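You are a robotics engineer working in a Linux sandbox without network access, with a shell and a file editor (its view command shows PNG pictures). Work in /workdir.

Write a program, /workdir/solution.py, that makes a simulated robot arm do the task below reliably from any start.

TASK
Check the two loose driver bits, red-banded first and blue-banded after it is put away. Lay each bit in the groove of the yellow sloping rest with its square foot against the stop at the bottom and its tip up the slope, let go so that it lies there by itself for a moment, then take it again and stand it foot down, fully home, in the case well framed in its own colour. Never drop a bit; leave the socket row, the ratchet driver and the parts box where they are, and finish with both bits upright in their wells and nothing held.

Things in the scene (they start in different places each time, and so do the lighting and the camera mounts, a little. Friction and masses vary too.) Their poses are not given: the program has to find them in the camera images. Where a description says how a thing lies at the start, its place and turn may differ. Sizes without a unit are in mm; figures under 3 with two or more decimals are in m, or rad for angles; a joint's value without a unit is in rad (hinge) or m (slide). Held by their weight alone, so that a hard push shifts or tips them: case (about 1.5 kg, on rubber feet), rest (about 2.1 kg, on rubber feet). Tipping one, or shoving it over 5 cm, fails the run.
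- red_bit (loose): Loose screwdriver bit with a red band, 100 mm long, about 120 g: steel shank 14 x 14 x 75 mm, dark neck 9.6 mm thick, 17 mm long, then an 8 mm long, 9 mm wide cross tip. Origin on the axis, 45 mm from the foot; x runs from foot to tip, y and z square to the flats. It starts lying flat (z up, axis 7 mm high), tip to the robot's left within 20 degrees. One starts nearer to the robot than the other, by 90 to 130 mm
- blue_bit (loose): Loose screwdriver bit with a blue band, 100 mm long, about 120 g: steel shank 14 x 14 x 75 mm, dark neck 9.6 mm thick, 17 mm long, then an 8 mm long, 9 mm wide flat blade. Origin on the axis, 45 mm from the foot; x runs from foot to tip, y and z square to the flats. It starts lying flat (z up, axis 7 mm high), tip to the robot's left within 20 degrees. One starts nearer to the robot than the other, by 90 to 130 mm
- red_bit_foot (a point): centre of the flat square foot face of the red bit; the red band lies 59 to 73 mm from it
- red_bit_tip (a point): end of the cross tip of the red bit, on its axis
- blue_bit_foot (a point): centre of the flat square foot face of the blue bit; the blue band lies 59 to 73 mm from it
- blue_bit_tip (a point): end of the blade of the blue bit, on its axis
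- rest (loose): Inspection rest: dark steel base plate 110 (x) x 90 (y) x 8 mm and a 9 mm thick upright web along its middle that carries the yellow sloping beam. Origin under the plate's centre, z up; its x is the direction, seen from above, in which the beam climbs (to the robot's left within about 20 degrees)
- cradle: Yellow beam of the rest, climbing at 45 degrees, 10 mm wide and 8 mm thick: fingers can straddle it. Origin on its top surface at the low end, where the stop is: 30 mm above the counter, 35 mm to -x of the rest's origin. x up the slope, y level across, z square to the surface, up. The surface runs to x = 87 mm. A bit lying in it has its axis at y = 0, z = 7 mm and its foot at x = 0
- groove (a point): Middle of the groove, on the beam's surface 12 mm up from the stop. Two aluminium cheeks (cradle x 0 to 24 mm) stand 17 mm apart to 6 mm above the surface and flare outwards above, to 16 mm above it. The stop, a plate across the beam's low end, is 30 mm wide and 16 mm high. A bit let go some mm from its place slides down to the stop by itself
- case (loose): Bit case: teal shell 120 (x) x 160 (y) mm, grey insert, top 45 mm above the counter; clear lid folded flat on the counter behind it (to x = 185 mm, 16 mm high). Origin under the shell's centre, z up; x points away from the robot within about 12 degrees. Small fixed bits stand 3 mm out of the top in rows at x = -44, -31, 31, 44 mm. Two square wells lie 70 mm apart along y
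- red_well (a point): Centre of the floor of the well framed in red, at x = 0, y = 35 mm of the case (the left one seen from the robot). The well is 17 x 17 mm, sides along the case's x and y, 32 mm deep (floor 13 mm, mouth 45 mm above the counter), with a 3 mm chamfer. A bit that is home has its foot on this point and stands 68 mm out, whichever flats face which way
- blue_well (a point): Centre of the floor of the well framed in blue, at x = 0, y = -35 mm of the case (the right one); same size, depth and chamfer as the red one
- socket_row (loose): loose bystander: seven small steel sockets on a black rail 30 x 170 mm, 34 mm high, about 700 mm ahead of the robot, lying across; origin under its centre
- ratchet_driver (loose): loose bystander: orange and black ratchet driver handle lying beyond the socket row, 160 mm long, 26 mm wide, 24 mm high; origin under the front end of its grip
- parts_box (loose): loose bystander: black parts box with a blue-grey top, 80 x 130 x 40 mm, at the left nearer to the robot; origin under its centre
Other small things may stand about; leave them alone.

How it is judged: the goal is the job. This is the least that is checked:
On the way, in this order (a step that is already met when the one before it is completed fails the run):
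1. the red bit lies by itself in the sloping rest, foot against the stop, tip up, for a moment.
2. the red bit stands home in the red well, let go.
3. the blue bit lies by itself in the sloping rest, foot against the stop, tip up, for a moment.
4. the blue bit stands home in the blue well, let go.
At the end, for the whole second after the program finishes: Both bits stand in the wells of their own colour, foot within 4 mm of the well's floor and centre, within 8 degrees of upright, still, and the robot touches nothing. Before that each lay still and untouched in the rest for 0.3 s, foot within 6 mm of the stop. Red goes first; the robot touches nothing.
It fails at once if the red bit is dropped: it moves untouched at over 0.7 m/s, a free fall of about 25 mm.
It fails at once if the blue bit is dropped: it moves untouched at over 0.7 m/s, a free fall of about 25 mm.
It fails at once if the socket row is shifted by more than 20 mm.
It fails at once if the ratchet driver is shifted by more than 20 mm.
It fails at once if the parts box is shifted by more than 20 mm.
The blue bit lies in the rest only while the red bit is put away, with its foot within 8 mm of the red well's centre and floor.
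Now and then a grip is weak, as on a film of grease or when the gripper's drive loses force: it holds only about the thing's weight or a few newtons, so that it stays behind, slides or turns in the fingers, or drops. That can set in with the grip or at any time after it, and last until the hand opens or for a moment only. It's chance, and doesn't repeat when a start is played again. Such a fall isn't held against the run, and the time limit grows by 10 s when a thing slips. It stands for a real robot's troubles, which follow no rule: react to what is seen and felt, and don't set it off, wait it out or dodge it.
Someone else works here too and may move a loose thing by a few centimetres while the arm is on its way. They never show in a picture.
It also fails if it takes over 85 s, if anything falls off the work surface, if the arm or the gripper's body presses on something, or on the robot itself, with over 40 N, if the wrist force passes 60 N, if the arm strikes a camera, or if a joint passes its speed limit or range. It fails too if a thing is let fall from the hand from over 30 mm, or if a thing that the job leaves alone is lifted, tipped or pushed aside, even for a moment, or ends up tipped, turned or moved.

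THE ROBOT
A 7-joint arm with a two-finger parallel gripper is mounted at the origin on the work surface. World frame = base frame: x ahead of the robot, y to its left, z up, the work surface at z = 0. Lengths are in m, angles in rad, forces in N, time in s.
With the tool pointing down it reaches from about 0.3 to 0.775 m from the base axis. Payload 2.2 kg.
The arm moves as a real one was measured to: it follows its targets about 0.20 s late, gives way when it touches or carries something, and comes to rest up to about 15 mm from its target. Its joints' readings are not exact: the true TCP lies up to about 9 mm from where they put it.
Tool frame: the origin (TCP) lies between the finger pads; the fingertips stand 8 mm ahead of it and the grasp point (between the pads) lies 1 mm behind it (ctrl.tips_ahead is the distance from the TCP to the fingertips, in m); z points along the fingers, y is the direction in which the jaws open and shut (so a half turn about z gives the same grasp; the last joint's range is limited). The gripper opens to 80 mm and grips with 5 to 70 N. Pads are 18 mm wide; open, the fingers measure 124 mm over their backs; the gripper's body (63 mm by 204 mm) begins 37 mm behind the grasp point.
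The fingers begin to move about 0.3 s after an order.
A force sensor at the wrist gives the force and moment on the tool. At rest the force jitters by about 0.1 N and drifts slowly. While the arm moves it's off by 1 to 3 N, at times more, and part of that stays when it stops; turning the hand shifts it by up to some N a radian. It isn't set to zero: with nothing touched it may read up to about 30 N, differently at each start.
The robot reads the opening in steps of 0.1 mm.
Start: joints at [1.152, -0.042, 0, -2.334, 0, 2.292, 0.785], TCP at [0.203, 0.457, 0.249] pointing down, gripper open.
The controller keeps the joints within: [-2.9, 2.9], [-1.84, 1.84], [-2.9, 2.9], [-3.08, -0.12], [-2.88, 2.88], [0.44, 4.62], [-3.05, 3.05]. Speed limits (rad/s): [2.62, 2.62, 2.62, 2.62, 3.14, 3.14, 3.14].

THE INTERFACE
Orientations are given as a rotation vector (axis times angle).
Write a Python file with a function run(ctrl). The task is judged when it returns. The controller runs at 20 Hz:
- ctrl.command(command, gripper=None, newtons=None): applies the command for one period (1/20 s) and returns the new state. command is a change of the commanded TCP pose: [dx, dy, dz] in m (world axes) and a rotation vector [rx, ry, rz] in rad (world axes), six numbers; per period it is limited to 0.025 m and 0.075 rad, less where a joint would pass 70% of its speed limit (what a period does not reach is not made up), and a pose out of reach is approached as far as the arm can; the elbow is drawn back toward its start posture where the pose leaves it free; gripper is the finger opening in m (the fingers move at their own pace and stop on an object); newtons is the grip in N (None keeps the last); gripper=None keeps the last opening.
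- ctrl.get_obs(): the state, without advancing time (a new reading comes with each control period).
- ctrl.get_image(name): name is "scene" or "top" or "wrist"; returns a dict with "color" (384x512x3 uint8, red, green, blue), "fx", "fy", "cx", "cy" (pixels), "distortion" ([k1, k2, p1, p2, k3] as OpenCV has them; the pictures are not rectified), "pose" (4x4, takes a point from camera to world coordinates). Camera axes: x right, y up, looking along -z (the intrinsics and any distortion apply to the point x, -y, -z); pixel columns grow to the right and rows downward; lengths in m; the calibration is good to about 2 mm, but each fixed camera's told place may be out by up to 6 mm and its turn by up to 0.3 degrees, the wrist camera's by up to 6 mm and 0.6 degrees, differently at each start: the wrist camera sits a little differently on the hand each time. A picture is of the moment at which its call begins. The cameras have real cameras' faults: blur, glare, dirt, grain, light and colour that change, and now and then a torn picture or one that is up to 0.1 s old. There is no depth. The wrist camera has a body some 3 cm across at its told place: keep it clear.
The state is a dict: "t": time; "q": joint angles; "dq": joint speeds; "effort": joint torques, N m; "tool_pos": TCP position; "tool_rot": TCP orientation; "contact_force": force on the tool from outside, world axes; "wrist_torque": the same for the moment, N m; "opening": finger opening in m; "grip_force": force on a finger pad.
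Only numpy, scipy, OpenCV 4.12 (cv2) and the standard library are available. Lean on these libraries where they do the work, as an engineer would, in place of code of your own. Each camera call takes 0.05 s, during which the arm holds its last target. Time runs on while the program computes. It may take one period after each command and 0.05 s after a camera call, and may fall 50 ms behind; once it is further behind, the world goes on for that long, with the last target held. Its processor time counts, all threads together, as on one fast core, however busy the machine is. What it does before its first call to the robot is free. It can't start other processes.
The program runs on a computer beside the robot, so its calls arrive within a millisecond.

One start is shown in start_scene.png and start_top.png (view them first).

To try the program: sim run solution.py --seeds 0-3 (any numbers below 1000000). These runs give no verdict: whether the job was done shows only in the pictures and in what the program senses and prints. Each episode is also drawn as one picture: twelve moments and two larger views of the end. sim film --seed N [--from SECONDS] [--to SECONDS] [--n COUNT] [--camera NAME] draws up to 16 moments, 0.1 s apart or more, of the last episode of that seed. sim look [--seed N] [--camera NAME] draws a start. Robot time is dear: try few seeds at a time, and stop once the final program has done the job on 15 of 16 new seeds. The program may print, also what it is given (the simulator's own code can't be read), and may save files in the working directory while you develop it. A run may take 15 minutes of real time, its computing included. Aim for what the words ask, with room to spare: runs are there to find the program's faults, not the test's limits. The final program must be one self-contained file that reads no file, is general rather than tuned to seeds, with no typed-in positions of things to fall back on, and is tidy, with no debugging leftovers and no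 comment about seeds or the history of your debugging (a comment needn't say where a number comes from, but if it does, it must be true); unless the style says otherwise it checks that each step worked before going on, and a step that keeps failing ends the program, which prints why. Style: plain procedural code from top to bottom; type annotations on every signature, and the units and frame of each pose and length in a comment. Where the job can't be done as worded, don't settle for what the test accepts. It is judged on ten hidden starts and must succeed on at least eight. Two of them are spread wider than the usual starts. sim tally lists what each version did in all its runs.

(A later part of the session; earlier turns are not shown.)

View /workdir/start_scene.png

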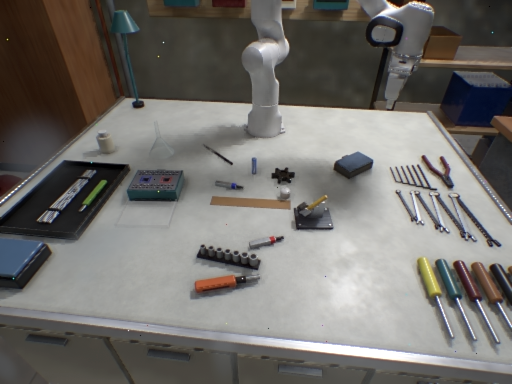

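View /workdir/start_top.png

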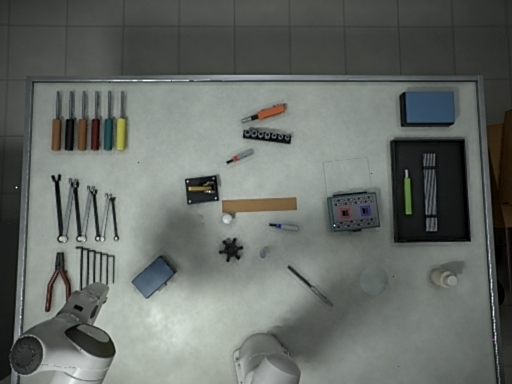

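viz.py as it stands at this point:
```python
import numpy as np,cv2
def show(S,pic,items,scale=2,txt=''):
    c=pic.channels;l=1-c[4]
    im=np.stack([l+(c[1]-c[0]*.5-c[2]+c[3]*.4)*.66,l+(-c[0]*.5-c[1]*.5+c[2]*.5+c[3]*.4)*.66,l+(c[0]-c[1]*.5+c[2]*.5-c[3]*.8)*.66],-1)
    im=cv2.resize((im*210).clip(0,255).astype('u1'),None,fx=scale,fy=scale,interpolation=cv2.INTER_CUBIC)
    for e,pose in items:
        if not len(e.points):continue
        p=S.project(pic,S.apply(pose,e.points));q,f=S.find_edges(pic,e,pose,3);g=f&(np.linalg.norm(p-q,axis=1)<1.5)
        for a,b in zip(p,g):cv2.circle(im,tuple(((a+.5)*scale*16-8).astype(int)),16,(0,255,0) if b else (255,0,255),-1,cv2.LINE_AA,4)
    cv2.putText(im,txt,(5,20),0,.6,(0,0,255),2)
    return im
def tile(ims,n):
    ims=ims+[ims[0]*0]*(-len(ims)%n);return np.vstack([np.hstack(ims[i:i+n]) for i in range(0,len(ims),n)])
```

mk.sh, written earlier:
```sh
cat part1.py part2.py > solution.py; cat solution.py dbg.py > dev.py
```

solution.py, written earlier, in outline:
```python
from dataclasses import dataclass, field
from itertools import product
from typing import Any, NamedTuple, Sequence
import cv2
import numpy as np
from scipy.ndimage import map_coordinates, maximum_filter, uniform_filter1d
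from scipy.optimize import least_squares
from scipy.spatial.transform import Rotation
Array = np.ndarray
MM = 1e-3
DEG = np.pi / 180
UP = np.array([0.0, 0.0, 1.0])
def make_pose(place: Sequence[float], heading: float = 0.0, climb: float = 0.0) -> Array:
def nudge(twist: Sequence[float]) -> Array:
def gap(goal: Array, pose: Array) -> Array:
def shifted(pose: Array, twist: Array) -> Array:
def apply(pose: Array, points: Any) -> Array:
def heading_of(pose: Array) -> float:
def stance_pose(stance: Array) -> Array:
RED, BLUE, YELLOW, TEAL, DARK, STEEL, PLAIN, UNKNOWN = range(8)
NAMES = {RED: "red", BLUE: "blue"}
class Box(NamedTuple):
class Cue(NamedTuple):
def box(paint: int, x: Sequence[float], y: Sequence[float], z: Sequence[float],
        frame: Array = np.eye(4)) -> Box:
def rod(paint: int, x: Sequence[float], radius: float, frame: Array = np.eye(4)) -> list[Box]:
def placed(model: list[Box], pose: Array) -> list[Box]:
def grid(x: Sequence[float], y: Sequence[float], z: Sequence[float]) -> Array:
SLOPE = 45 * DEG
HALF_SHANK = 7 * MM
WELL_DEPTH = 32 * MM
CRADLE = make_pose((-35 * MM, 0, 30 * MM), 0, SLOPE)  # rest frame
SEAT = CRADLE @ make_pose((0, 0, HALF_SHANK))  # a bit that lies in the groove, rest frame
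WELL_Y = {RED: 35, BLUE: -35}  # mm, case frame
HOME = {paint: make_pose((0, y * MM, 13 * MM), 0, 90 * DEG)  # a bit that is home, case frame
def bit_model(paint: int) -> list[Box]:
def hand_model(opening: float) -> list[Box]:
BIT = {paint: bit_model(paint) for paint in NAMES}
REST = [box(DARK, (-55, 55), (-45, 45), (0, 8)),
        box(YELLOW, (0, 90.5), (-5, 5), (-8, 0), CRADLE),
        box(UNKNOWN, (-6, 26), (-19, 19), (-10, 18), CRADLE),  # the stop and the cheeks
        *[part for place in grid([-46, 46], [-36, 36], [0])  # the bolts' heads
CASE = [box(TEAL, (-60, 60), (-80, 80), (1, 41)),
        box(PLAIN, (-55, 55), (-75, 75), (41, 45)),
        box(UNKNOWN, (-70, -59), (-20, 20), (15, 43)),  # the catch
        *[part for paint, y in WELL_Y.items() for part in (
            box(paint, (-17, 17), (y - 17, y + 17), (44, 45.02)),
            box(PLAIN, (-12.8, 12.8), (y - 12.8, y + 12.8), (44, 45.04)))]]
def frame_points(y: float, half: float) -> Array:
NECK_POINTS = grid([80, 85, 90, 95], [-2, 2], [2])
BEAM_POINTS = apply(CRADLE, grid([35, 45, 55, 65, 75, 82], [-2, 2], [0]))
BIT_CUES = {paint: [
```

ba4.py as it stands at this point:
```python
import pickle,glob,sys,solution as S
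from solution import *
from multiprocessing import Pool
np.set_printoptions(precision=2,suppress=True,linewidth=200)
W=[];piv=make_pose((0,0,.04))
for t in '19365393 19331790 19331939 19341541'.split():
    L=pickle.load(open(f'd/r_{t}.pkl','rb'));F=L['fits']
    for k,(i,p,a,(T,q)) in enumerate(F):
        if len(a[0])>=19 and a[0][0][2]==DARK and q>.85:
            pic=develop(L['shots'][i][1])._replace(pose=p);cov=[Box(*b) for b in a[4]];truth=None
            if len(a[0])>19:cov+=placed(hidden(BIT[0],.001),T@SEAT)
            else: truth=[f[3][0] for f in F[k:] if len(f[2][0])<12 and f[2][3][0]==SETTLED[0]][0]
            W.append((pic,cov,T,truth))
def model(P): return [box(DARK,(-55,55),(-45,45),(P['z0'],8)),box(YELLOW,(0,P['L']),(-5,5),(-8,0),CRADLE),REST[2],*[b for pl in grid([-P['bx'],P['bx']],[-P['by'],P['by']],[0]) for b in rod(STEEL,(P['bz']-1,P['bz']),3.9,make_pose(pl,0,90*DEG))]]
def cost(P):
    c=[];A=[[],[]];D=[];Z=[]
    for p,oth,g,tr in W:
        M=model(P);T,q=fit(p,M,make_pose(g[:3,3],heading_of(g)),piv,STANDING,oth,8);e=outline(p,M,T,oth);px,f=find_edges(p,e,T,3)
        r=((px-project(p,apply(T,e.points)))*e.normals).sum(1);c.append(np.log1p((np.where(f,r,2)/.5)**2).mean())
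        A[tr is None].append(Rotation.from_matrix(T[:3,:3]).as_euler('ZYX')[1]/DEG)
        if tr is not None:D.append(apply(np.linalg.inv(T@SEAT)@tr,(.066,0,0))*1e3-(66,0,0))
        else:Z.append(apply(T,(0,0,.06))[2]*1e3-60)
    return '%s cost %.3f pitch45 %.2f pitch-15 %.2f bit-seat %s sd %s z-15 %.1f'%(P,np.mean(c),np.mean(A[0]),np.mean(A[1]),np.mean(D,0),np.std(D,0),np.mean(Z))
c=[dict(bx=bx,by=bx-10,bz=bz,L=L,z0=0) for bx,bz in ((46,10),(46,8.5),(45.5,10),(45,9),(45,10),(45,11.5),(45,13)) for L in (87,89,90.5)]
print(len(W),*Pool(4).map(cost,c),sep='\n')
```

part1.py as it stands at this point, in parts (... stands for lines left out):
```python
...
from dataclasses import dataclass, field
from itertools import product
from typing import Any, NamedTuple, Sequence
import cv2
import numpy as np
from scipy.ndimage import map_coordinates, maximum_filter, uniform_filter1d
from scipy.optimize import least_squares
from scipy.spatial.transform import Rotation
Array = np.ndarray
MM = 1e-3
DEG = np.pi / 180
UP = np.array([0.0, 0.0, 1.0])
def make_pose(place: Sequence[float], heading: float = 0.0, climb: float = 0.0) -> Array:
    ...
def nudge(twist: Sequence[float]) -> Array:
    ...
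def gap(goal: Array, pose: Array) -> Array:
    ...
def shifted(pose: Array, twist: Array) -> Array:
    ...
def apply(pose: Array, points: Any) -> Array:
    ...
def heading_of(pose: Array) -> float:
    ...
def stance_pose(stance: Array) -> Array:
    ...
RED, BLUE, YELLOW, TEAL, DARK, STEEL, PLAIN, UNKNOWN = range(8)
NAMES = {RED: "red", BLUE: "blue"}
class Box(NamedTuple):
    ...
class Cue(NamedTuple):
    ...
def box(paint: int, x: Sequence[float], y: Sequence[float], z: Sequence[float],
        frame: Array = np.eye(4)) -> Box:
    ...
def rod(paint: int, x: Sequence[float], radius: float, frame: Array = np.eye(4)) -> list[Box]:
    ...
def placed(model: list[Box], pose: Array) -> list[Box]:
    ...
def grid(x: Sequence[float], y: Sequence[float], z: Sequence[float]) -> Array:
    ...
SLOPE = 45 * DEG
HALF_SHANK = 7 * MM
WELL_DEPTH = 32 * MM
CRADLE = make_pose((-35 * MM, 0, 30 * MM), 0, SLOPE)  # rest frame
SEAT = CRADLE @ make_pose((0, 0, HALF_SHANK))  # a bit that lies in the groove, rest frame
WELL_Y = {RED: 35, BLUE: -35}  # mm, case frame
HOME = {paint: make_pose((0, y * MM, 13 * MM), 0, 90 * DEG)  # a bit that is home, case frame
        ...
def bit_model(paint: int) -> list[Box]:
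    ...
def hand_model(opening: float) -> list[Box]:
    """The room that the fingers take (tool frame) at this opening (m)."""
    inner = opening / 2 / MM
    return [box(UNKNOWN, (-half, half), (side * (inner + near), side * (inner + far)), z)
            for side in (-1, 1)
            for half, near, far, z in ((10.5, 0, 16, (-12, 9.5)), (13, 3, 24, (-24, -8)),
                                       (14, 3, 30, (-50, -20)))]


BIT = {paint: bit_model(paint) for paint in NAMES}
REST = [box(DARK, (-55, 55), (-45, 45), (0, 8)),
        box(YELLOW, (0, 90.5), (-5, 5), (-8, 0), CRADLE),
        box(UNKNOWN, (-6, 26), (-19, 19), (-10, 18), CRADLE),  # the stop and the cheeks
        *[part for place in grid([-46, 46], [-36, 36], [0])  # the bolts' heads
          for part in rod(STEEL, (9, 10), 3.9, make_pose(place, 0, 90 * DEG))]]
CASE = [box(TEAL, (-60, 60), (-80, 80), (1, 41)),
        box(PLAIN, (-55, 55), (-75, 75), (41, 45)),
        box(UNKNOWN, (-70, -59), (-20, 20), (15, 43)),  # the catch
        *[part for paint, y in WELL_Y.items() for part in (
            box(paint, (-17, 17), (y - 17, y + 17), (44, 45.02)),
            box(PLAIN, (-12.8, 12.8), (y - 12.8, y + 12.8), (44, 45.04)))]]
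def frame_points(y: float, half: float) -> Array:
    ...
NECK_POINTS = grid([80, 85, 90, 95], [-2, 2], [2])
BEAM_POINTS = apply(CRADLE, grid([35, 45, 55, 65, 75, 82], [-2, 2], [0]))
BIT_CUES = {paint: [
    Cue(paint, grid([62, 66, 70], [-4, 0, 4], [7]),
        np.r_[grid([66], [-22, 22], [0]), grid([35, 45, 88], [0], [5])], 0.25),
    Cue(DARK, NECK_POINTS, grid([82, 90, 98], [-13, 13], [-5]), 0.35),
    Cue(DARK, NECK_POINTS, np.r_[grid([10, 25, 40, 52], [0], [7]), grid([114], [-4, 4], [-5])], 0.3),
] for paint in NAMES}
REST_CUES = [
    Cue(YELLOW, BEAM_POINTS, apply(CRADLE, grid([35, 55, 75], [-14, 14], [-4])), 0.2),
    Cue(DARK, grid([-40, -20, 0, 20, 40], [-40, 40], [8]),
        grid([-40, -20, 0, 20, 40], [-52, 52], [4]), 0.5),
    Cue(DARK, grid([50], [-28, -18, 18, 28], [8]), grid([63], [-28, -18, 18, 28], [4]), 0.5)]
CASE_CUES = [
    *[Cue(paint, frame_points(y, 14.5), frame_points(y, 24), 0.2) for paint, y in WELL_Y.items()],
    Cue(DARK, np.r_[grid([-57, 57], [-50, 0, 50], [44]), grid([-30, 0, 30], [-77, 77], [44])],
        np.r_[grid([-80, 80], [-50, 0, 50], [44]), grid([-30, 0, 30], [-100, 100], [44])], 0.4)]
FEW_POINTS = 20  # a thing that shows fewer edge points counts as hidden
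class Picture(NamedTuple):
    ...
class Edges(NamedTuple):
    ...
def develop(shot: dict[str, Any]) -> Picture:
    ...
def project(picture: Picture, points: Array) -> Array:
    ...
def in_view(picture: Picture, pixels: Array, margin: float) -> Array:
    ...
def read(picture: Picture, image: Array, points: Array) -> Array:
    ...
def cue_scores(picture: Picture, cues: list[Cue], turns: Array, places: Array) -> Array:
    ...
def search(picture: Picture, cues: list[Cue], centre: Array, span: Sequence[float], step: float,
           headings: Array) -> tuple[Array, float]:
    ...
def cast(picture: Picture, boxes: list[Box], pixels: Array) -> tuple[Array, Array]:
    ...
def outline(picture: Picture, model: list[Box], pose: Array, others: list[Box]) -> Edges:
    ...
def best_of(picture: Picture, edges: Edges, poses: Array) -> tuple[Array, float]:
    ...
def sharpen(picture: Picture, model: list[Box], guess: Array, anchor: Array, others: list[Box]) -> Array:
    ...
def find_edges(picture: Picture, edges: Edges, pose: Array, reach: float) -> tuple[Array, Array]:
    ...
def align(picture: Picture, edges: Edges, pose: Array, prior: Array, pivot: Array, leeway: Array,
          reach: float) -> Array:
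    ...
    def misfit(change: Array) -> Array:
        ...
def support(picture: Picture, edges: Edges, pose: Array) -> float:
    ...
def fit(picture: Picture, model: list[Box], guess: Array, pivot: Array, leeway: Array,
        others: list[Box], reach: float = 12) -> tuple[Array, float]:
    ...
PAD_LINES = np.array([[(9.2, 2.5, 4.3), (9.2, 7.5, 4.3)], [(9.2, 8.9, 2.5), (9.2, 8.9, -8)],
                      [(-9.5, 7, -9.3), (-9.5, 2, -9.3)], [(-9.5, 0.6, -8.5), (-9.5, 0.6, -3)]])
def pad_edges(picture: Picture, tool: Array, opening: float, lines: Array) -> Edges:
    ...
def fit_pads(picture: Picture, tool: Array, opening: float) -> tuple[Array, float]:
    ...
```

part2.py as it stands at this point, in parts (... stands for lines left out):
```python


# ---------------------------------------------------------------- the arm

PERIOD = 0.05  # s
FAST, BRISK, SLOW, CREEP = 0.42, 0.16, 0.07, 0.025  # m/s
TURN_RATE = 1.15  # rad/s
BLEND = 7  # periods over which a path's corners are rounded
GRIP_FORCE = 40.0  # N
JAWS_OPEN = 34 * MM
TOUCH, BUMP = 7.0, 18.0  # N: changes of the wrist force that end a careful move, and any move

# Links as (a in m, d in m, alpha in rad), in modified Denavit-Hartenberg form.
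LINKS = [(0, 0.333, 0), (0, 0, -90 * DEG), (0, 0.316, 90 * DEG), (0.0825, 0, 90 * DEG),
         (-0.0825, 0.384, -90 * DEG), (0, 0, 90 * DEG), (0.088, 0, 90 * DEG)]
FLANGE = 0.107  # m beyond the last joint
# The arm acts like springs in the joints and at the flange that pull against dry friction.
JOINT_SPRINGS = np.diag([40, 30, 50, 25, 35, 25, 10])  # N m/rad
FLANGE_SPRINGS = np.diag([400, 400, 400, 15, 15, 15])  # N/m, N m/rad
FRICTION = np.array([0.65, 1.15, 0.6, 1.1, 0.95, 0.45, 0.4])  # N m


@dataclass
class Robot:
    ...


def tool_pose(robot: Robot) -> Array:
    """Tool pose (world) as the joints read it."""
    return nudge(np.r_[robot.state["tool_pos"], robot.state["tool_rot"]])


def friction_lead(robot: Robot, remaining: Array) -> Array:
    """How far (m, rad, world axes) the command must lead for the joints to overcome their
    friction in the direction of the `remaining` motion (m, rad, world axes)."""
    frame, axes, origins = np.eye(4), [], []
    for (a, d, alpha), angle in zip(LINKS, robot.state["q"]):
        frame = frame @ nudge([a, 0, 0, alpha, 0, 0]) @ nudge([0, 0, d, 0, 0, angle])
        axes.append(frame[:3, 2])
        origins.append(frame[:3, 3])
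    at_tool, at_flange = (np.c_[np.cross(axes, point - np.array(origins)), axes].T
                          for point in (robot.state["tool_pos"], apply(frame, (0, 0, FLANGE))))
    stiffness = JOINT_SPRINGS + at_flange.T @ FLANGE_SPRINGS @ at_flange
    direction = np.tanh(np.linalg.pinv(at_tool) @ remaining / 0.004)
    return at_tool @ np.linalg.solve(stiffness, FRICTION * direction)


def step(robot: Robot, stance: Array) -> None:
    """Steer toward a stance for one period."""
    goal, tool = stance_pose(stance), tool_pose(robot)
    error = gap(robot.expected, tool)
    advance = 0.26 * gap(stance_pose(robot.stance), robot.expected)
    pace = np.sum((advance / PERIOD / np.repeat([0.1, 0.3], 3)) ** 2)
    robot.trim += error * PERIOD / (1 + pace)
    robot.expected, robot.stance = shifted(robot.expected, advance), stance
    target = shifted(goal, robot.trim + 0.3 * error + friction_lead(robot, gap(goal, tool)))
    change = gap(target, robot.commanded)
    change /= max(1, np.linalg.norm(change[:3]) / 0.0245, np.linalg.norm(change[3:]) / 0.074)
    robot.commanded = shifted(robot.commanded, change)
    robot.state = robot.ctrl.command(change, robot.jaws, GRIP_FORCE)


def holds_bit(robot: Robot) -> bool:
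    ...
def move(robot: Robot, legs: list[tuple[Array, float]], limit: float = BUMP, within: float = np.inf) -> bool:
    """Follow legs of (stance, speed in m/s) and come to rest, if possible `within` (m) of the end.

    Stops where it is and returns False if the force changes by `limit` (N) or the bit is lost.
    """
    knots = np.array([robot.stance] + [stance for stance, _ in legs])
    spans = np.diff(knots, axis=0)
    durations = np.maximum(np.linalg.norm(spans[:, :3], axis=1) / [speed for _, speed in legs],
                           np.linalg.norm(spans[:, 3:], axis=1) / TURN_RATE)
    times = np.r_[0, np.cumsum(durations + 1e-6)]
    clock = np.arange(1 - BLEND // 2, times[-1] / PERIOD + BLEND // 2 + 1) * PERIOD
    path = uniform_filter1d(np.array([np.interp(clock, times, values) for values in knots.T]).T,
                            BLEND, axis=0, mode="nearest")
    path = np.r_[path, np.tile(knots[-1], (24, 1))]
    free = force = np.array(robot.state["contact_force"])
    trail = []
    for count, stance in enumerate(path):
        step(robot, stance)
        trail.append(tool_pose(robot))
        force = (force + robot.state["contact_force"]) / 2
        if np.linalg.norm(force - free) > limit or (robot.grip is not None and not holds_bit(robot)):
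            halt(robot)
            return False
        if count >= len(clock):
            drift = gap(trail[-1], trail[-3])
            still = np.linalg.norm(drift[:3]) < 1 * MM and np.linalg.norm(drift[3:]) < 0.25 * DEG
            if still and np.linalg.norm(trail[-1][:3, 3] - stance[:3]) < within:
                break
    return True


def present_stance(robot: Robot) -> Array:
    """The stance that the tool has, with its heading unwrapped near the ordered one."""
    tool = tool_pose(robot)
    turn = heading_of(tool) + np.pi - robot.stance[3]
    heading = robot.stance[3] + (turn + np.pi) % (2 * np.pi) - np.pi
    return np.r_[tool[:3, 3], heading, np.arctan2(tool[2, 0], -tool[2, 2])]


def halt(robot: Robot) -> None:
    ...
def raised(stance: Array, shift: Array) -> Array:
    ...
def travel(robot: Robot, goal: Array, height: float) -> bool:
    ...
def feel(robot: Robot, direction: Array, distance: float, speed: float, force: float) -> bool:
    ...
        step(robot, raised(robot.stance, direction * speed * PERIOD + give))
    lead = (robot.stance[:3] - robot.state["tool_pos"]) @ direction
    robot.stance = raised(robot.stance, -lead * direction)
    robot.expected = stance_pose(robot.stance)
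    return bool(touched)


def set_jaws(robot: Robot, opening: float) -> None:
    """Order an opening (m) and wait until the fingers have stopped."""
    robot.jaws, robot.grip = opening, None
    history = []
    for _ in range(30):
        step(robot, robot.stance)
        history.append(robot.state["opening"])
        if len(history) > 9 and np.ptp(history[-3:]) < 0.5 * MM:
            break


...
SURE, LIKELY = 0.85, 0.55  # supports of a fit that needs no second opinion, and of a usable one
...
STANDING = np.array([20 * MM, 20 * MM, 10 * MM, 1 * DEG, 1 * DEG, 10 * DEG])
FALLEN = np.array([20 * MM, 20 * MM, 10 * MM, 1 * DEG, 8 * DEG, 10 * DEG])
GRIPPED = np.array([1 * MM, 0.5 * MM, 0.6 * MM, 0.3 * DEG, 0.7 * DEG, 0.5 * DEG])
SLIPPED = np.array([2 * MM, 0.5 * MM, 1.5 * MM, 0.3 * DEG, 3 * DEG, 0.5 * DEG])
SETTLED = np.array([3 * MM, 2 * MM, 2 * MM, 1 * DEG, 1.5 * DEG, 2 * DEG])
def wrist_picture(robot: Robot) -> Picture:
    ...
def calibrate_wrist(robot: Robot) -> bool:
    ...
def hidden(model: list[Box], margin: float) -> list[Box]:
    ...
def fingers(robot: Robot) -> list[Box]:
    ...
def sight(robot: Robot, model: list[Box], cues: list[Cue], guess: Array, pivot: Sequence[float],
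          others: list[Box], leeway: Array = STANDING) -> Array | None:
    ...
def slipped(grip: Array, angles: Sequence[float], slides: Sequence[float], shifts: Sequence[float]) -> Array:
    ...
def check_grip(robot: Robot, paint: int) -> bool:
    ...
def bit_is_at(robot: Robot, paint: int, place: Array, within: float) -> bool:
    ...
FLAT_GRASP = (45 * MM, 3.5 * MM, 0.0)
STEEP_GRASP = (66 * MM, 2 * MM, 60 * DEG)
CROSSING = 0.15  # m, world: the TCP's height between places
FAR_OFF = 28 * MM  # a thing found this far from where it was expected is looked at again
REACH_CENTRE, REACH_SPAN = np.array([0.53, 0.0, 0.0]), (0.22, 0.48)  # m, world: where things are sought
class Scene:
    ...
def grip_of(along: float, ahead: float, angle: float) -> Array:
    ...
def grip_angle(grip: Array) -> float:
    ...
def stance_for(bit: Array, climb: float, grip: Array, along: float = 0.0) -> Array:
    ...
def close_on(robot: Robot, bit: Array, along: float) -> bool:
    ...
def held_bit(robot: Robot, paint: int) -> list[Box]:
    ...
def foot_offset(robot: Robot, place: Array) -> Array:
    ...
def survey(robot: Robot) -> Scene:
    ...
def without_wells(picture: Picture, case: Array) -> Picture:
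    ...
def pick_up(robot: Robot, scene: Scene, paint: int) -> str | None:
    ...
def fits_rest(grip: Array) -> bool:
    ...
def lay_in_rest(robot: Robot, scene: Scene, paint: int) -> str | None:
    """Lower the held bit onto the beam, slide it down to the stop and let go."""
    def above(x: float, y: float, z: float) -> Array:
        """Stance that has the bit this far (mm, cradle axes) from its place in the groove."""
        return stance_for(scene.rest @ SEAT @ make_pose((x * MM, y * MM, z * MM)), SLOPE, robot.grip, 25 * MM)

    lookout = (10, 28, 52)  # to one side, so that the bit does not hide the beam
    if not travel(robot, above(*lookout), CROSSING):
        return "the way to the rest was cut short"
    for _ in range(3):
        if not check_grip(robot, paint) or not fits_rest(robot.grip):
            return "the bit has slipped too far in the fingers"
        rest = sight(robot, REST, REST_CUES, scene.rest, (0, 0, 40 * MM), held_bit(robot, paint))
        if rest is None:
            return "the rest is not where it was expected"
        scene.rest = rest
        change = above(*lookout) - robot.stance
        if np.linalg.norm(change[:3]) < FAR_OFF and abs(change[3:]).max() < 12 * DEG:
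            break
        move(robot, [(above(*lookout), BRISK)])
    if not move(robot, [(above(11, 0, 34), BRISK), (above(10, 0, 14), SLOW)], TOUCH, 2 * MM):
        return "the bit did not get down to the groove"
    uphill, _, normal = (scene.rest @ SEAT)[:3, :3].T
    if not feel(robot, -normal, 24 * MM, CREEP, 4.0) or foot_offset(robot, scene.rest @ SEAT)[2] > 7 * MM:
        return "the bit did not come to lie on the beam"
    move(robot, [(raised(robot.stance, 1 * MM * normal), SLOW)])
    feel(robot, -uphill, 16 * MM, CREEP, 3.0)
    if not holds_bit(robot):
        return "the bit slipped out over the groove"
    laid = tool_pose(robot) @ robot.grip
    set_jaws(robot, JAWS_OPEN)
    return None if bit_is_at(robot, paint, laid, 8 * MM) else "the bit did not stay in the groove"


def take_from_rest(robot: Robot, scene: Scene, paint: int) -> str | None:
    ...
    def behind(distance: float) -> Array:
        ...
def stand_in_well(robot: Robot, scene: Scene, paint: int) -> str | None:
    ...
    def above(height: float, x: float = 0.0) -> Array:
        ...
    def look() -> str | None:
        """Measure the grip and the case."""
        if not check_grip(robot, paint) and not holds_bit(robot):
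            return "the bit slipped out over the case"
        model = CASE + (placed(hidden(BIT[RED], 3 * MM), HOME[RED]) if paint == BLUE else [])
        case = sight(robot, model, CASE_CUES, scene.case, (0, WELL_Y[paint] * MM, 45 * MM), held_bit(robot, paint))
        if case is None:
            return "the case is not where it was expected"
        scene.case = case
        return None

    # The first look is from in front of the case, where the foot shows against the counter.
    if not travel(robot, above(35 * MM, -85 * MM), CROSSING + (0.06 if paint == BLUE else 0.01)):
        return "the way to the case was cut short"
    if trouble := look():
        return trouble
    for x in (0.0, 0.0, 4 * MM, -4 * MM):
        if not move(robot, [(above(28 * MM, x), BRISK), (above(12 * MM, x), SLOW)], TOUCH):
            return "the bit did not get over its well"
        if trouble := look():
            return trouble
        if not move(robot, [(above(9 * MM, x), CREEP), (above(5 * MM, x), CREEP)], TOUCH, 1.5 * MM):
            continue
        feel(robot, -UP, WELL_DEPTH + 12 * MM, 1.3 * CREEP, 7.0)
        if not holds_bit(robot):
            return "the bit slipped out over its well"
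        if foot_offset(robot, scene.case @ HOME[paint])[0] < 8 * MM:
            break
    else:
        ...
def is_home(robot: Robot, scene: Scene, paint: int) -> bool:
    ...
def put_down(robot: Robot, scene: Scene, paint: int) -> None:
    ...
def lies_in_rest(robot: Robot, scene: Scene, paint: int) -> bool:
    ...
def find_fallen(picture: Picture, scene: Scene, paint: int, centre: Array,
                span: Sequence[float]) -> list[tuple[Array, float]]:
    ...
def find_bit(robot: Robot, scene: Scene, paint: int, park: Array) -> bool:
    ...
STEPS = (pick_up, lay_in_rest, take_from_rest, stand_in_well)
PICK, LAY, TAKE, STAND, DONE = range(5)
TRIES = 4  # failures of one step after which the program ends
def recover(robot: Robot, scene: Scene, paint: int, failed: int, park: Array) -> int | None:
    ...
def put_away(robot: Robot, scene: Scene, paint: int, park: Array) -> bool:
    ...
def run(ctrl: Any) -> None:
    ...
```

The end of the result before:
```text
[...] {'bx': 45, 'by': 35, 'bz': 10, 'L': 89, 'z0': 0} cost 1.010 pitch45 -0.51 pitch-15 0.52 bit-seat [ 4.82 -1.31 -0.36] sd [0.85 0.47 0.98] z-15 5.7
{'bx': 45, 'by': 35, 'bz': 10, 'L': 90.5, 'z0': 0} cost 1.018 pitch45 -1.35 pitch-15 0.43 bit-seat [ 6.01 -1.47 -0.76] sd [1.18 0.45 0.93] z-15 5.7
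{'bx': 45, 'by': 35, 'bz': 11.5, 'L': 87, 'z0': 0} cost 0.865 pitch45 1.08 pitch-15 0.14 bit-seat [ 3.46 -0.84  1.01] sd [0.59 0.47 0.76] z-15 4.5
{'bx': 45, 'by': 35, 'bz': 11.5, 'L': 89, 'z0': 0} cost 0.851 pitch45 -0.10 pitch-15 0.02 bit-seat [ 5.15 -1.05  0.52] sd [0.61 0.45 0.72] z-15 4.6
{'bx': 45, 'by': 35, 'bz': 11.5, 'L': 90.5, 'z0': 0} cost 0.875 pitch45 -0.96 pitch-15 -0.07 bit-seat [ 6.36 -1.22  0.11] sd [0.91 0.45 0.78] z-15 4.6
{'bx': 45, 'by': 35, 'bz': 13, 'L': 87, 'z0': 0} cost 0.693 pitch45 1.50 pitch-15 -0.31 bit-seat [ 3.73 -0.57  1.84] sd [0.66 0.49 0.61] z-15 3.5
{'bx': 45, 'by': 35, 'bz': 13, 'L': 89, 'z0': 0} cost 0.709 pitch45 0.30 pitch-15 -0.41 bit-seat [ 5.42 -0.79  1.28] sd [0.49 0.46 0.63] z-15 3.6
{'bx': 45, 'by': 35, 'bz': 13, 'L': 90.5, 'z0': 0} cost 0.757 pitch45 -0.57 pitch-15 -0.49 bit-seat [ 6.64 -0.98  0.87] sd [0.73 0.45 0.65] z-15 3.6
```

```bash
cd /workdir; cat solution.py - > probe3.py <<'E'

import pickle
def run(ctrl):
    state = ctrl.get_obs()
    tool = nudge(np.r_[state["tool_pos"], state["tool_rot"]])
    robot = Robot(ctrl, state, np.r_[tool[:3, 3], np.arctan2(tool[1, 0], tool[0, 0]), 0], tool, tool,.08)
    calibrate_wrist(robot);robot.jaws=JAWS_OPEN;sc=survey(robot);print(pick_up(robot,sc,RED),lay_in_rest(robot,sc,RED));shots=[]
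    h=heading_of(sc.rest);robot.jaws=.08
    def snap(): o=ctrl.get_obs();shots.append((ctrl.get_image('wrist'),o))
    snap()
    for p,dh,t in (((-.075,0,.12),0,45),((-.05,0,.135),0,20),((-.01,.085,.125),-90,45),((-.01,.115,.10),-90,60)):
        move(robot,[(np.r_[apply(sc.rest,p),h+dh*DEG,t*DEG],.08)]);snap()
    pickle.dump((shots,robot.camera,sc.rest),open('d/p3.pkl','wb'))
E
sim run probe3.py --seeds 5; cat > an10.py <<'E'
import pickle,solution as S
from solution import *
from viz import *
np.set_printoptions(precision=1,suppress=True,linewidth=200)
shots,cam,g=pickle.load(open('d/p3.pkl','rb'));ims=[]
M=[REST[0],box(YELLOW,(0,88),(-5,5),(-8,0),CRADLE),REST[2],*[b for pl in grid([-45.5,45.5],[-35.5,35.5],[0]) for b in rod(STEEL,(9,10),3.9,make_pose(pl,0,90*DEG))]]
for im,o in shots[1:]:
    t=nudge(np.r_[o['tool_pos'],o['tool_rot']]);p=develop(im)._replace(pose=t@cam);cov=placed(hand_model(o['opening']),t);T=shifted(g,np.r_[0,0,.005,0,0,0])
    for r in (25,10):T,q=fit(p,M,make_pose(T[:3,3],heading_of(T)),make_pose((0,0,.04)),STANDING,cov+placed(hidden(BIT[0],.002),T@SEAT),r)
    B,qb=fit(p,BIT[0],T@SEAT,make_pose((.066,0,0)),SETTLED*[2,1,1,1,1,1],cov+placed(REST[2:3],T),14)
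    print(T[:3,3]*1e3,Rotation.from_matrix(T[:3,:3]).as_euler('ZYX')/DEG,q,apply(np.linalg.inv(T@SEAT)@B,(.066,0,0))*1e3-(66,0,0),qb)
    c=project(p,apply(T,(0,0,.05))).astype(int);y=min(max(c[1]-100,0),184)
    big=cv2.resize(im['color'][...,::-1],None,fx=4,fy=4,interpolation=cv2.INTER_CUBIC);big=show(S,p,[(outline(p,M,T,cov),T),(outline(p,BIT[0],T@SEAT,cov),T@SEAT)],4)
    ims.append(big[y*4:y*4+800,c[0]*4-450:c[0]*4+450])
cv2.imwrite('d/m.png',tile(ims,2))
E
python3 an10.py
```

View /workdir/d/m.png

```text
seed 5: ran (20.35 s)
  peaks (forces smoothed over 0.04 s; joint_speed as a share of its limit): {'wrist_N': 7.74, 'joint_speed': 0.7}
  printed:
    None None
seed 5 drawn, picture: /workdir/pics/film_14_5.png
1 run
[442.  214.   -2.8] [82.4  0.6  0.2] 0.96875 [ 1.1 -1.1  0.9] 0.8985507246376813
[447.2 215.7   1.6] [82.1  0.2 -0.3] 0.9943181818181818 [ 1.3 -0.4  0.1] 0.8804479985035543
[441.2 215.3   1.6] [82.1  0.   0. ] 1.0 [ 0.7 -0.9 -0.1] 0.9855072463768116
[443.8 221.4   4.8] [82.6 -0.6 -0.7] 0.9712230215827338 [ 0.9 -0.5  0.2] 0.9104627766599597
```

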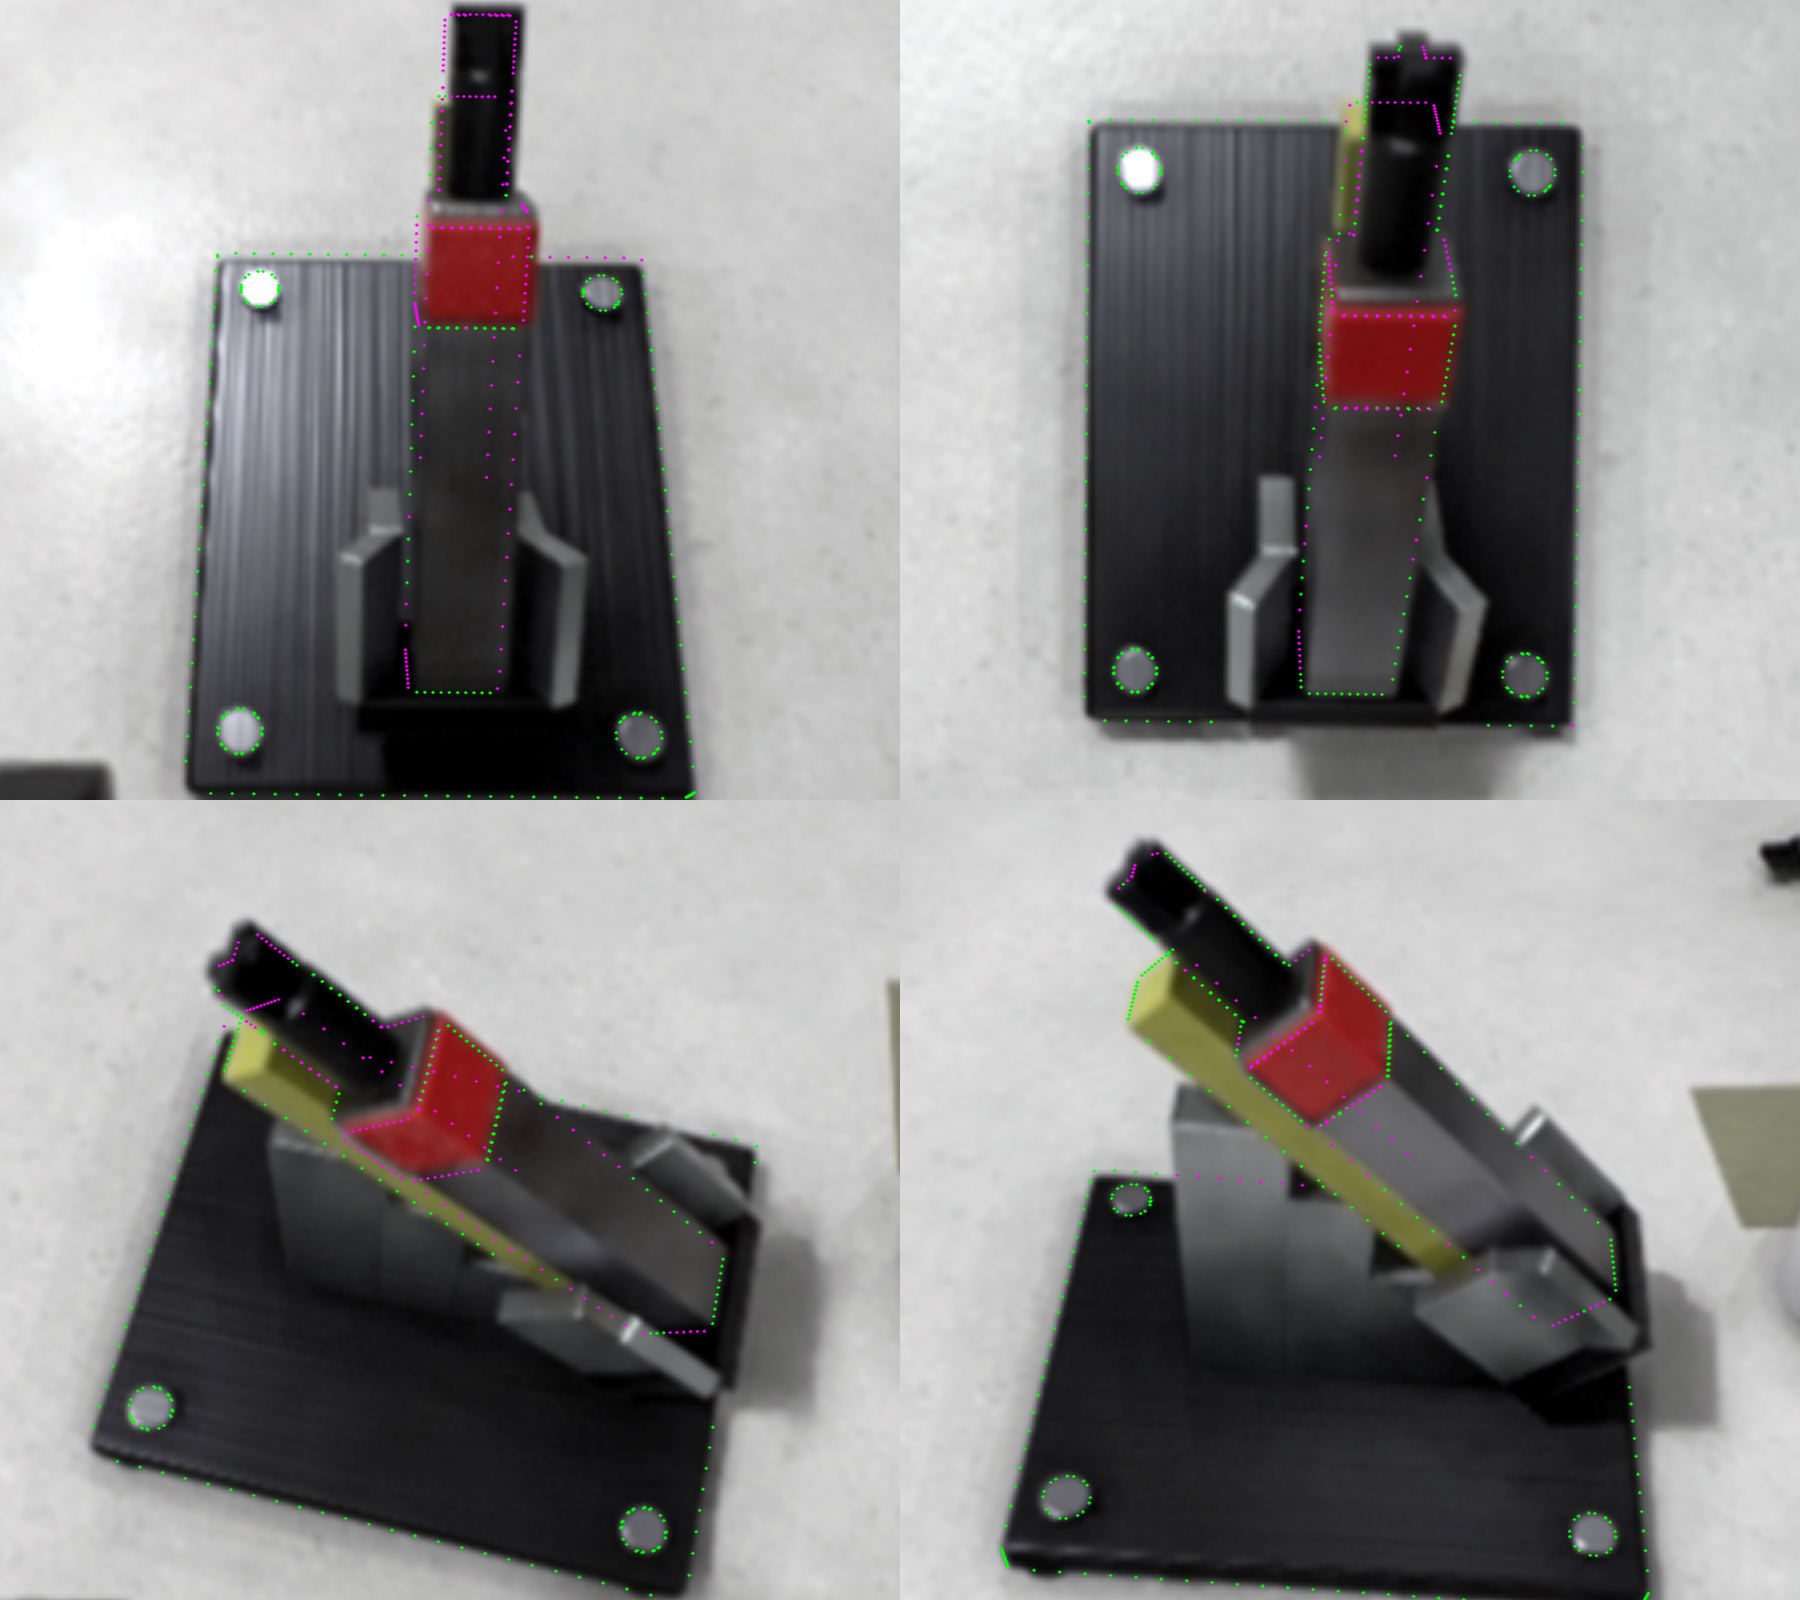

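```bash
cd /workdir; python3 - <<'E'
s=open('ba4.py').read()
s=s.replace("def model(P): return [box(DARK,(-55,55),(-45,45),(P['z0'],8))","""shots,cam,g=pickle.load(open('d/p3.pkl','rb'));X=[]
for (im,o),pl in zip(shots[1:],((442,214,-2.8),(447.2,215.7,1.6),(441.2,215.3,1.6),(443.8,221.4,4.8))):
    t=nudge(np.r_[o['tool_pos'],o['tool_rot']]);X.append((develop(im)._replace(pose=t@cam),placed(hand_model(o['opening']),t),make_pose(np.array(pl)/1e3,82.3*DEG)))
def model(P): return [box(DARK,(-55+P['b'],55-P['b']),(-45+P['b'],45-P['b']),(P['z0'],P['z1']))""")
s=s.replace("    return '%s cost","""    c2=[]
    for p,oth,g in X:
        M=model(P)+placed(BIT[0],SEAT);T,q=fit(p,M,g,piv,STANDING,oth,8);e=outline(p,M,T,oth);px,f=find_edges(p,e,T,3)
        r=((px-project(p,apply(T,e.points)))*e.normals).sum(1);c2.append(np.log1p((np.where(f,r,2)/.5)**2).mean())
    return '%.3f '%np.mean(c2)+'%s cost""")
s=s[:s.index("c=[dict(bx")]+"""c=[dict(bx=bx,by=bx-10,bz=z1+h,L=87,z0=1,z1=z1,b=b) for bx,h,b in ((45,2,.5),(45,3,.5),(45,2,1),(45.5,2,0),(45.5,1.5,.4),(45.25,2,.5)) for z1 in (8,7,6)]
print(len(W),*Pool(4).map(cost,c),sep='\\n')"""
open('ba4.py','w').write(s)
E
OMP_NUM_THREADS=1 python3 ba4.py
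```

```text
17
0.528 {'bx': 45, 'by': 35, 'bz': 10, 'L': 87, 'z0': 1, 'z1': 8, 'b': 0.5} cost 0.679 pitch45 0.62 pitch-15 0.63 bit-seat [ 2.93 -1.33 -0.53] sd [0.59 0.46 0.89] z-15 5.6
0.575 {'bx': 45, 'by': 35, 'bz': 9, 'L': 87, 'z0': 1, 'z1': 7, 'b': 0.5} cost 0.710 pitch45 0.34 pitch-15 0.95 bit-seat [ 2.64 -1.56 -1.29] sd [0.62 0.43 0.84] z-15 6.2
0.678 {'bx': 45, 'by': 35, 'bz': 8, 'L': 87, 'z0': 1, 'z1': 6, 'b': 0.5} cost 0.747 pitch45 0.10 pitch-15 1.27 bit-seat [ 2.34 -1.79 -1.96] sd [0.66 0.43 0.87] z-15 6.8
0.492 {'bx': 45, 'by': 35, 'bz': 11, 'L': 87, 'z0': 1, 'z1': 8, 'b': 0.5} cost 0.487 pitch45 0.90 pitch-15 0.31 bit-seat [ 3.12 -1.18  0.01] sd [0.55 0.48 0.7 ] z-15 4.8
0.491 {'bx': 45, 'by': 35, 'bz': 10, 'L': 87, 'z0': 1, 'z1': 7, 'b': 0.5} cost 0.507 pitch45 0.63 pitch-15 0.61 bit-seat [ 2.84 -1.41 -0.72] sd [0.55 0.45 0.68] z-15 5.6
0.570 {'bx': 45, 'by': 35, 'bz': 9, 'L': 87, 'z0': 1, 'z1': 6, 'b': 0.5} cost 0.567 pitch45 0.37 pitch-15 0.93 bit-seat [ 2.55 -1.62 -1.43] sd [0.58 0.42 0.69] z-15 6.2
0.582 {'bx': 45, 'by': 35, 'bz': 10, 'L': 87, 'z0': 1, 'z1': 8, 'b': 1} cost 0.697 pitch45 0.59 pitch-15 0.59 bit-seat [ 2.71 -1.52 -1.14] sd [0.55 0.48 0.68] z-15 5.8
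0.688 {'bx': 45, 'by': 35, 'bz': 9, 'L': 87, 'z0': 1, 'z1': 7, 'b': 1} cost 0.787 pitch45 0.34 pitch-15 0.91 bit-seat [ 2.41 -1.76 -1.84] sd [0.58 0.45 0.63] z-15 6.5
0.787 {'bx': 45, 'by': 35, 'bz': 8, 'L': 87, 'z0': 1, 'z1': 6, 'b': 1} cost 0.882 pitch45 0.09 pitch-15 1.23 bit-seat [ 2.1  -1.99 -2.55] sd [0.62 0.44 0.62] z-15 7.2
0.580 {'bx': 45.5, 'by': 35.5, 'bz': 10, 'L': 87, 'z0': 1, 'z1': 8, 'b': 0} cost 0.683 pitch45 1.04 pitch-15 0.50 bit-seat [ 3.77 -0.56  1.9 ] sd [0.57 0.49 0.7 ] z-15 3.6
0.544 {'bx': 45.5, 'by': 35.5, 'bz': 9, 'L': 87, 'z0': 1, 'z1': 7, 'b': 0} cost 0.708 pitch45 0.78 pitch-15 0.81 bit-seat [ 3.49 -0.81  1.15] sd [0.56 0.47 0.69] z-15 4.3
0.565 {'bx': 45.5, 'by': 35.5, 'bz': 8, 'L': 87, 'z0': 1, 'z1': 6, 'b': 0} cost 0.733 pitch45 0.52 pitch-15 1.13 bit-seat [ 3.25 -1.    0.54] sd [0.56 0.44 0.72] z-15 4.9
0.552 {'bx': 45.5, 'by': 35.5, 'bz': 9.5, 'L': 87, 'z0': 1, 'z1': 8, 'b': 0.4} cost 0.779 pitch45 0.89 pitch-15 0.64 bit-seat [ 3.54 -0.77  1.27] sd [0.54 0.52 0.62] z-15 4.2
0.603 {'bx': 45.5, 'by': 35.5, 'bz': 8.5, 'L': 87, 'z0': 1, 'z1': 7, 'b': 0.4} cost 0.841 pitch45 0.63 pitch-15 0.96 bit-seat [ 3.27 -1.01  0.55] sd [0.54 0.5  0.6 ] z-15 4.8
0.696 {'bx': 45.5, 'by': 35.5, 'bz': 7.5, 'L': 87, 'z0': 1, 'z1': 6, 'b': 0.4} cost 0.901 pitch45 0.39 pitch-15 1.27 bit-seat [ 2.98 -1.24 -0.11] sd [0.57 0.47 0.6 ] z-15 5.5
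0.500 {'bx': 45.25, 'by': 35.25, 'bz': 10, 'L': 87, 'z0': 1, 'z1': 8, 'b': 0.5} cost 0.630 pitch45 0.82 pitch-15 0.55 bit-seat [ 3.26 -1.04  0.39] sd [0.55 0.49 0.69] z-15 4.7
0.552 {'bx': 45.25, 'by': 35.25, 'bz': 9, 'L': 87, 'z0': 1, 'z1': 7, 'b': 0.5} cost 0.692 pitch45 0.55 pitch-15 0.87 bit-seat [ 2.97 -1.28 -0.33] sd [0.55 0.46 0.67] z-15 5.4
0.661 {'bx': 45.25, 'by': 35.25, 'bz': 8, 'L': 87, 'z0': 1, 'z1': 6, 'b': 0.5} cost 0.762 pitch45 0.30 pitch-15 1.18 bit-seat [ 2.69 -1.51 -1.03] sd [0.6  0.44 0.66] z-15 6.1
```

```bash
cd /workdir; python3 - <<'E'
s=open('part1.py').read()
s=s.replace("REST = [box(DARK, (-55, 55), (-45, 45), (0, 8)),","REST = [box(DARK, (-54.5, 54.5), (-44.5, 44.5), (1, 8)),  # less its rounded edges").replace("(0, 90.5)","(0, 87.5)").replace("grid([-46, 46], [-36, 36], [0])","grid([-45, 45], [-35, 35], [0])").replace("rod(STEEL, (9, 10)","rod(STEEL, (10, 11)")
open('part1.py','w').write(s)
s=open('part2.py').read()
a=s.index("def friction_lead(");b=s.index("def step(")
s=s[:a]+'''def jacobians(robot: Robot) -> tuple[Array, Array]:
    """The arm's Jacobians (m, rad, world axes) at the TCP and at the flange."""
    frame, axes, origins = np.eye(4), [], []
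    for (a, d, alpha), angle in zip(LINKS, robot.state["q"]):
        frame = frame @ nudge([a, 0, 0, alpha, 0, 0]) @ nudge([0, 0, d, 0, 0, angle])
        axes.append(frame[:3, 2])
        origins.append(frame[:3, 3])
    at_tool, at_flange = (np.c_[np.cross(axes, point - np.array(origins)), axes].T
                          for point in (robot.state["tool_pos"], apply(frame, (0, 0, FLANGE))))
    return at_tool, at_flange


def joint_load(robot: Robot, change: Array) -> float:
    """Largest share of a joint's speed limit that this change (m, rad, world axes) in one period takes."""
    return float(np.max(abs(np.linalg.pinv(jacobians(robot)[0]) @ change) / PERIOD / JOINT_SPEEDS))


def friction_lead(robot: Robot, remaining: Array) -> Array:
    """How far (m, rad, world axes) the command must lead for the joints to overcome their
    friction in the direction of the `remaining` motion (m, rad, world axes)."""
    at_tool, at_flange = jacobians(robot)
    stiffness = JOINT_SPRINGS + at_flange.T @ FLANGE_SPRINGS @ at_flange
    direction = np.tanh(np.linalg.pinv(at_tool) @ remaining / 0.004)
    return at_tool @ np.linalg.solve(stiffness, FRICTION * direction)


'''+s[b:]
s=s.replace("FLANGE = 0.107  # m beyond the last joint\n","FLANGE = 0.107  # m beyond the last joint\nJOINT_SPEEDS = np.array([2.62] * 4 + [3.14] * 3)  # rad/s\n")
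s=s.replace("    change /= max(1, np.linalg.norm(change[:3]) / 0.0245, np.linalg.norm(change[3:]) / 0.074)","""    # Keep within the controller's limits, since what it cuts off is not made up.
    change /= max(1, np.linalg.norm(change[:3]) / 0.0245, np.linalg.norm(change[3:]) / 0.074,
                  joint_load(robot, change) / 0.56)""")
a=s.index("    path = np.r_[path, np.tile");b=s.index("def present_stance")
s=s[:a]+'''    pace = np.gradient(path, axis=0)
    free = force = np.array(robot.state["contact_force"])
    progress, last, trail = 0.0, len(path) - 1, []
    while progress < last + SETTLING:
        index = min(int(progress), last)
        change = gap(stance_pose(path[index] + pace[index]), stance_pose(path[index]))
        step(robot, np.array([np.interp(progress, np.arange(len(path)), values) for values in path.T]))
        progress += 1 / max(1, joint_load(robot, change) / 0.45)
        trail.append(tool_pose(robot))
        force = (force + robot.state["contact_force"]) / 2
        if np.linalg.norm(force - free) > limit or (robot.grip is not None and not holds_bit(robot)):
            halt(robot)
            return False
        if progress > last + 1:
            drift = gap(trail[-1], trail[-3])
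            still = np.linalg.norm(drift[:3]) < 1 * MM and np.linalg.norm(drift[3:]) < 0.25 * DEG
            if still and np.linalg.norm(trail[-1][:3, 3] - path[last, :3]) < within:
                break
    return True


'''+s[b:]
s=s.replace("BLEND = 7  # periods over which a path's corners are rounded\n","BLEND = 7  # periods over which a path's corners are rounded\nSETTLING = 24  # periods that the arm may take to come to rest\n")
a=s.index("def feel(");b=s.index("def set_jaws")
s=s[:a]+'''def feel(robot: Robot, direction: Array, distance: float, speed: float, force: float, funnel: float = 0.0) -> bool:
    """Creep along `direction` (world) at `speed` (m/s), yielding to sideways pushes, until
    something resists with `force` (N). False if nothing does within `distance` (m).

    Over the first `funnel` (m) it takes twice the force, so that a chamfer can guide the bit in.
    """
    free, start = np.array(robot.state["contact_force"]), robot.state["tool_pos"]
    for _ in range(int((distance + 30 * MM) / speed / PERIOD)):
        push, gone = robot.state["contact_force"] - free, (robot.state["tool_pos"] - start) @ direction
        resistance = -push @ direction
        touched = resistance > (2 * force if gone < funnel else force)
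        if touched or gone > distance:
            break
        aside = push + resistance * direction
        give = aside * np.clip(1 - 1.2 / (np.linalg.norm(aside) + 1e-6), 0, 0.5) * 0.2 * MM
        step(robot, raised(robot.stance, direction * speed * PERIOD * (resistance < force) + give))
    lead = (robot.stance[:3] - robot.state["tool_pos"]) @ direction
    robot.stance = raised(robot.stance, -lead * direction)
    robot.expected = stance_pose(robot.stance)
    return bool(touched)


'''+s[b:]
s=s.replace("(above(11, 0, 34), BRISK), (above(10, 0, 14), SLOW)","(above(13, 0, 34), BRISK), (above(12, 0, 14), SLOW)").replace("CREEP, 4.0) or foot_offset(robot, scene.rest @ SEAT)[2] > 7 * MM","CREEP, 4.0, 10 * MM) or foot_offset(robot, scene.rest @ SEAT)[2] > 5.5 * MM").replace("feel(robot, -uphill, 16 * MM","feel(robot, -uphill, 18 * MM")
s=s.replace('''        feel(robot, -UP, WELL_DEPTH + 12 * MM, 1.3 * CREEP, 7.0)''','''        feel(robot, -UP, WELL_DEPTH + 14 * MM, 1.3 * CREEP, 6.0, 25 * MM)''')
s=s.replace('''[0] < 8 * MM:
            break
''','''[0] < 12 * MM:
            break
        move(robot, [(raised(robot.stance, 15 * MM * UP), BRISK)])
''')
open('part2.py','w').write(s)
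E
sh mk.sh; sim run dev.py --seeds 6-9
```

```text
seed 6: ran (60.05 s, 2.55 s of it while the program computed)
  peaks (forces smoothed over 0.04 s; joint_speed as a share of its limit): {'wrist_N': 9.86, 'joint_speed': 0.72}
  printed:
    blue bit: the bit did not get down to the groove
    Both bits have been checked and stand in their wells.
    LOG 19800062 cam [ 80.1 -18.1 -80.4] mingrip 9.169463217258453 38.5 move False err [-2.9 -2.6 2.4 0.5 -0.1 -0.3] dF [-2.5 -1.4 1.3] max 8.9 open 13.5 grip 40 | 38.5 << lay_in_rest the bit did not get down to the groove | 38.5 << recover 1
seed 7: ran (56.15 s, 2.5 s of it while the program computed)
  peaks (forces smoothed over 0.04 s; joint_speed as a share of its limit): {'wrist_N': 14.29, 'joint_speed': 0.62}
  printed:
    Both bits have been checked and stand in their wells.
    LOG 19794889 cam [ 80.5 -14.3 -83.8] mingrip 18.751794397830963 
seed 8: ran (66.31 s, 3.46 s of it while the program computed)
  peaks (forces smoothed over 0.04 s; joint_speed as a share of its limit): {'wrist_N': 41.42, 'joint_speed': 0.69}; upsets: ['red_bit was moved 16 mm at 1.6 s']
  printed:
    red bit: the way to the rest was cut short
    blue bit: the rest is not where it was expected
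    Both bits have been checked and stand in their wells.
    LOG 19821513 cam [ 82.  -13.8 -83.6] mingrip 6.998578459024429 6.3 move False err [-40.9 262.2 -75. -44.7 -8.3 0.4] dF [-0.5 0.9 -0.7] max 4.1 open 0.4 grip 0 | 6.3 << lay_in_rest the way to the rest was cut short | 9.8 << recover 0 | 44.7 << lay_in_rest the rest is not where it was expected | 44.7 << recover 1
seed 9: ran (55.27 s, 3.22 s of it while the program computed)
  peaks (forces smoothed over 0.04 s; joint_speed as a share of its limit): {'wrist_N': 11.1, 'joint_speed': 0.64}; upsets: ['red_bit was moved 22 mm at 1.7 s']
  printed:
    blue bit: the rest is not where it was expected
    Both bits have been checked and stand in their wells.
    LOG 19783451 cam [ 80.5 -18.4 -82.9] mingrip 39.884222745895386 34.5 << lay_in_rest the rest is not where it was expected | 34.5 << recover 1
seed 6 drawn, picture: /workdir/pics/film_18_6.png
seed 7 drawn, picture: /workdir/pics/film_18_7.png
seed 8 drawn, picture: /workdir/pics/film_18_8.png
seed 9 drawn, picture: /workdir/pics/film_18_9.png
4 run
```

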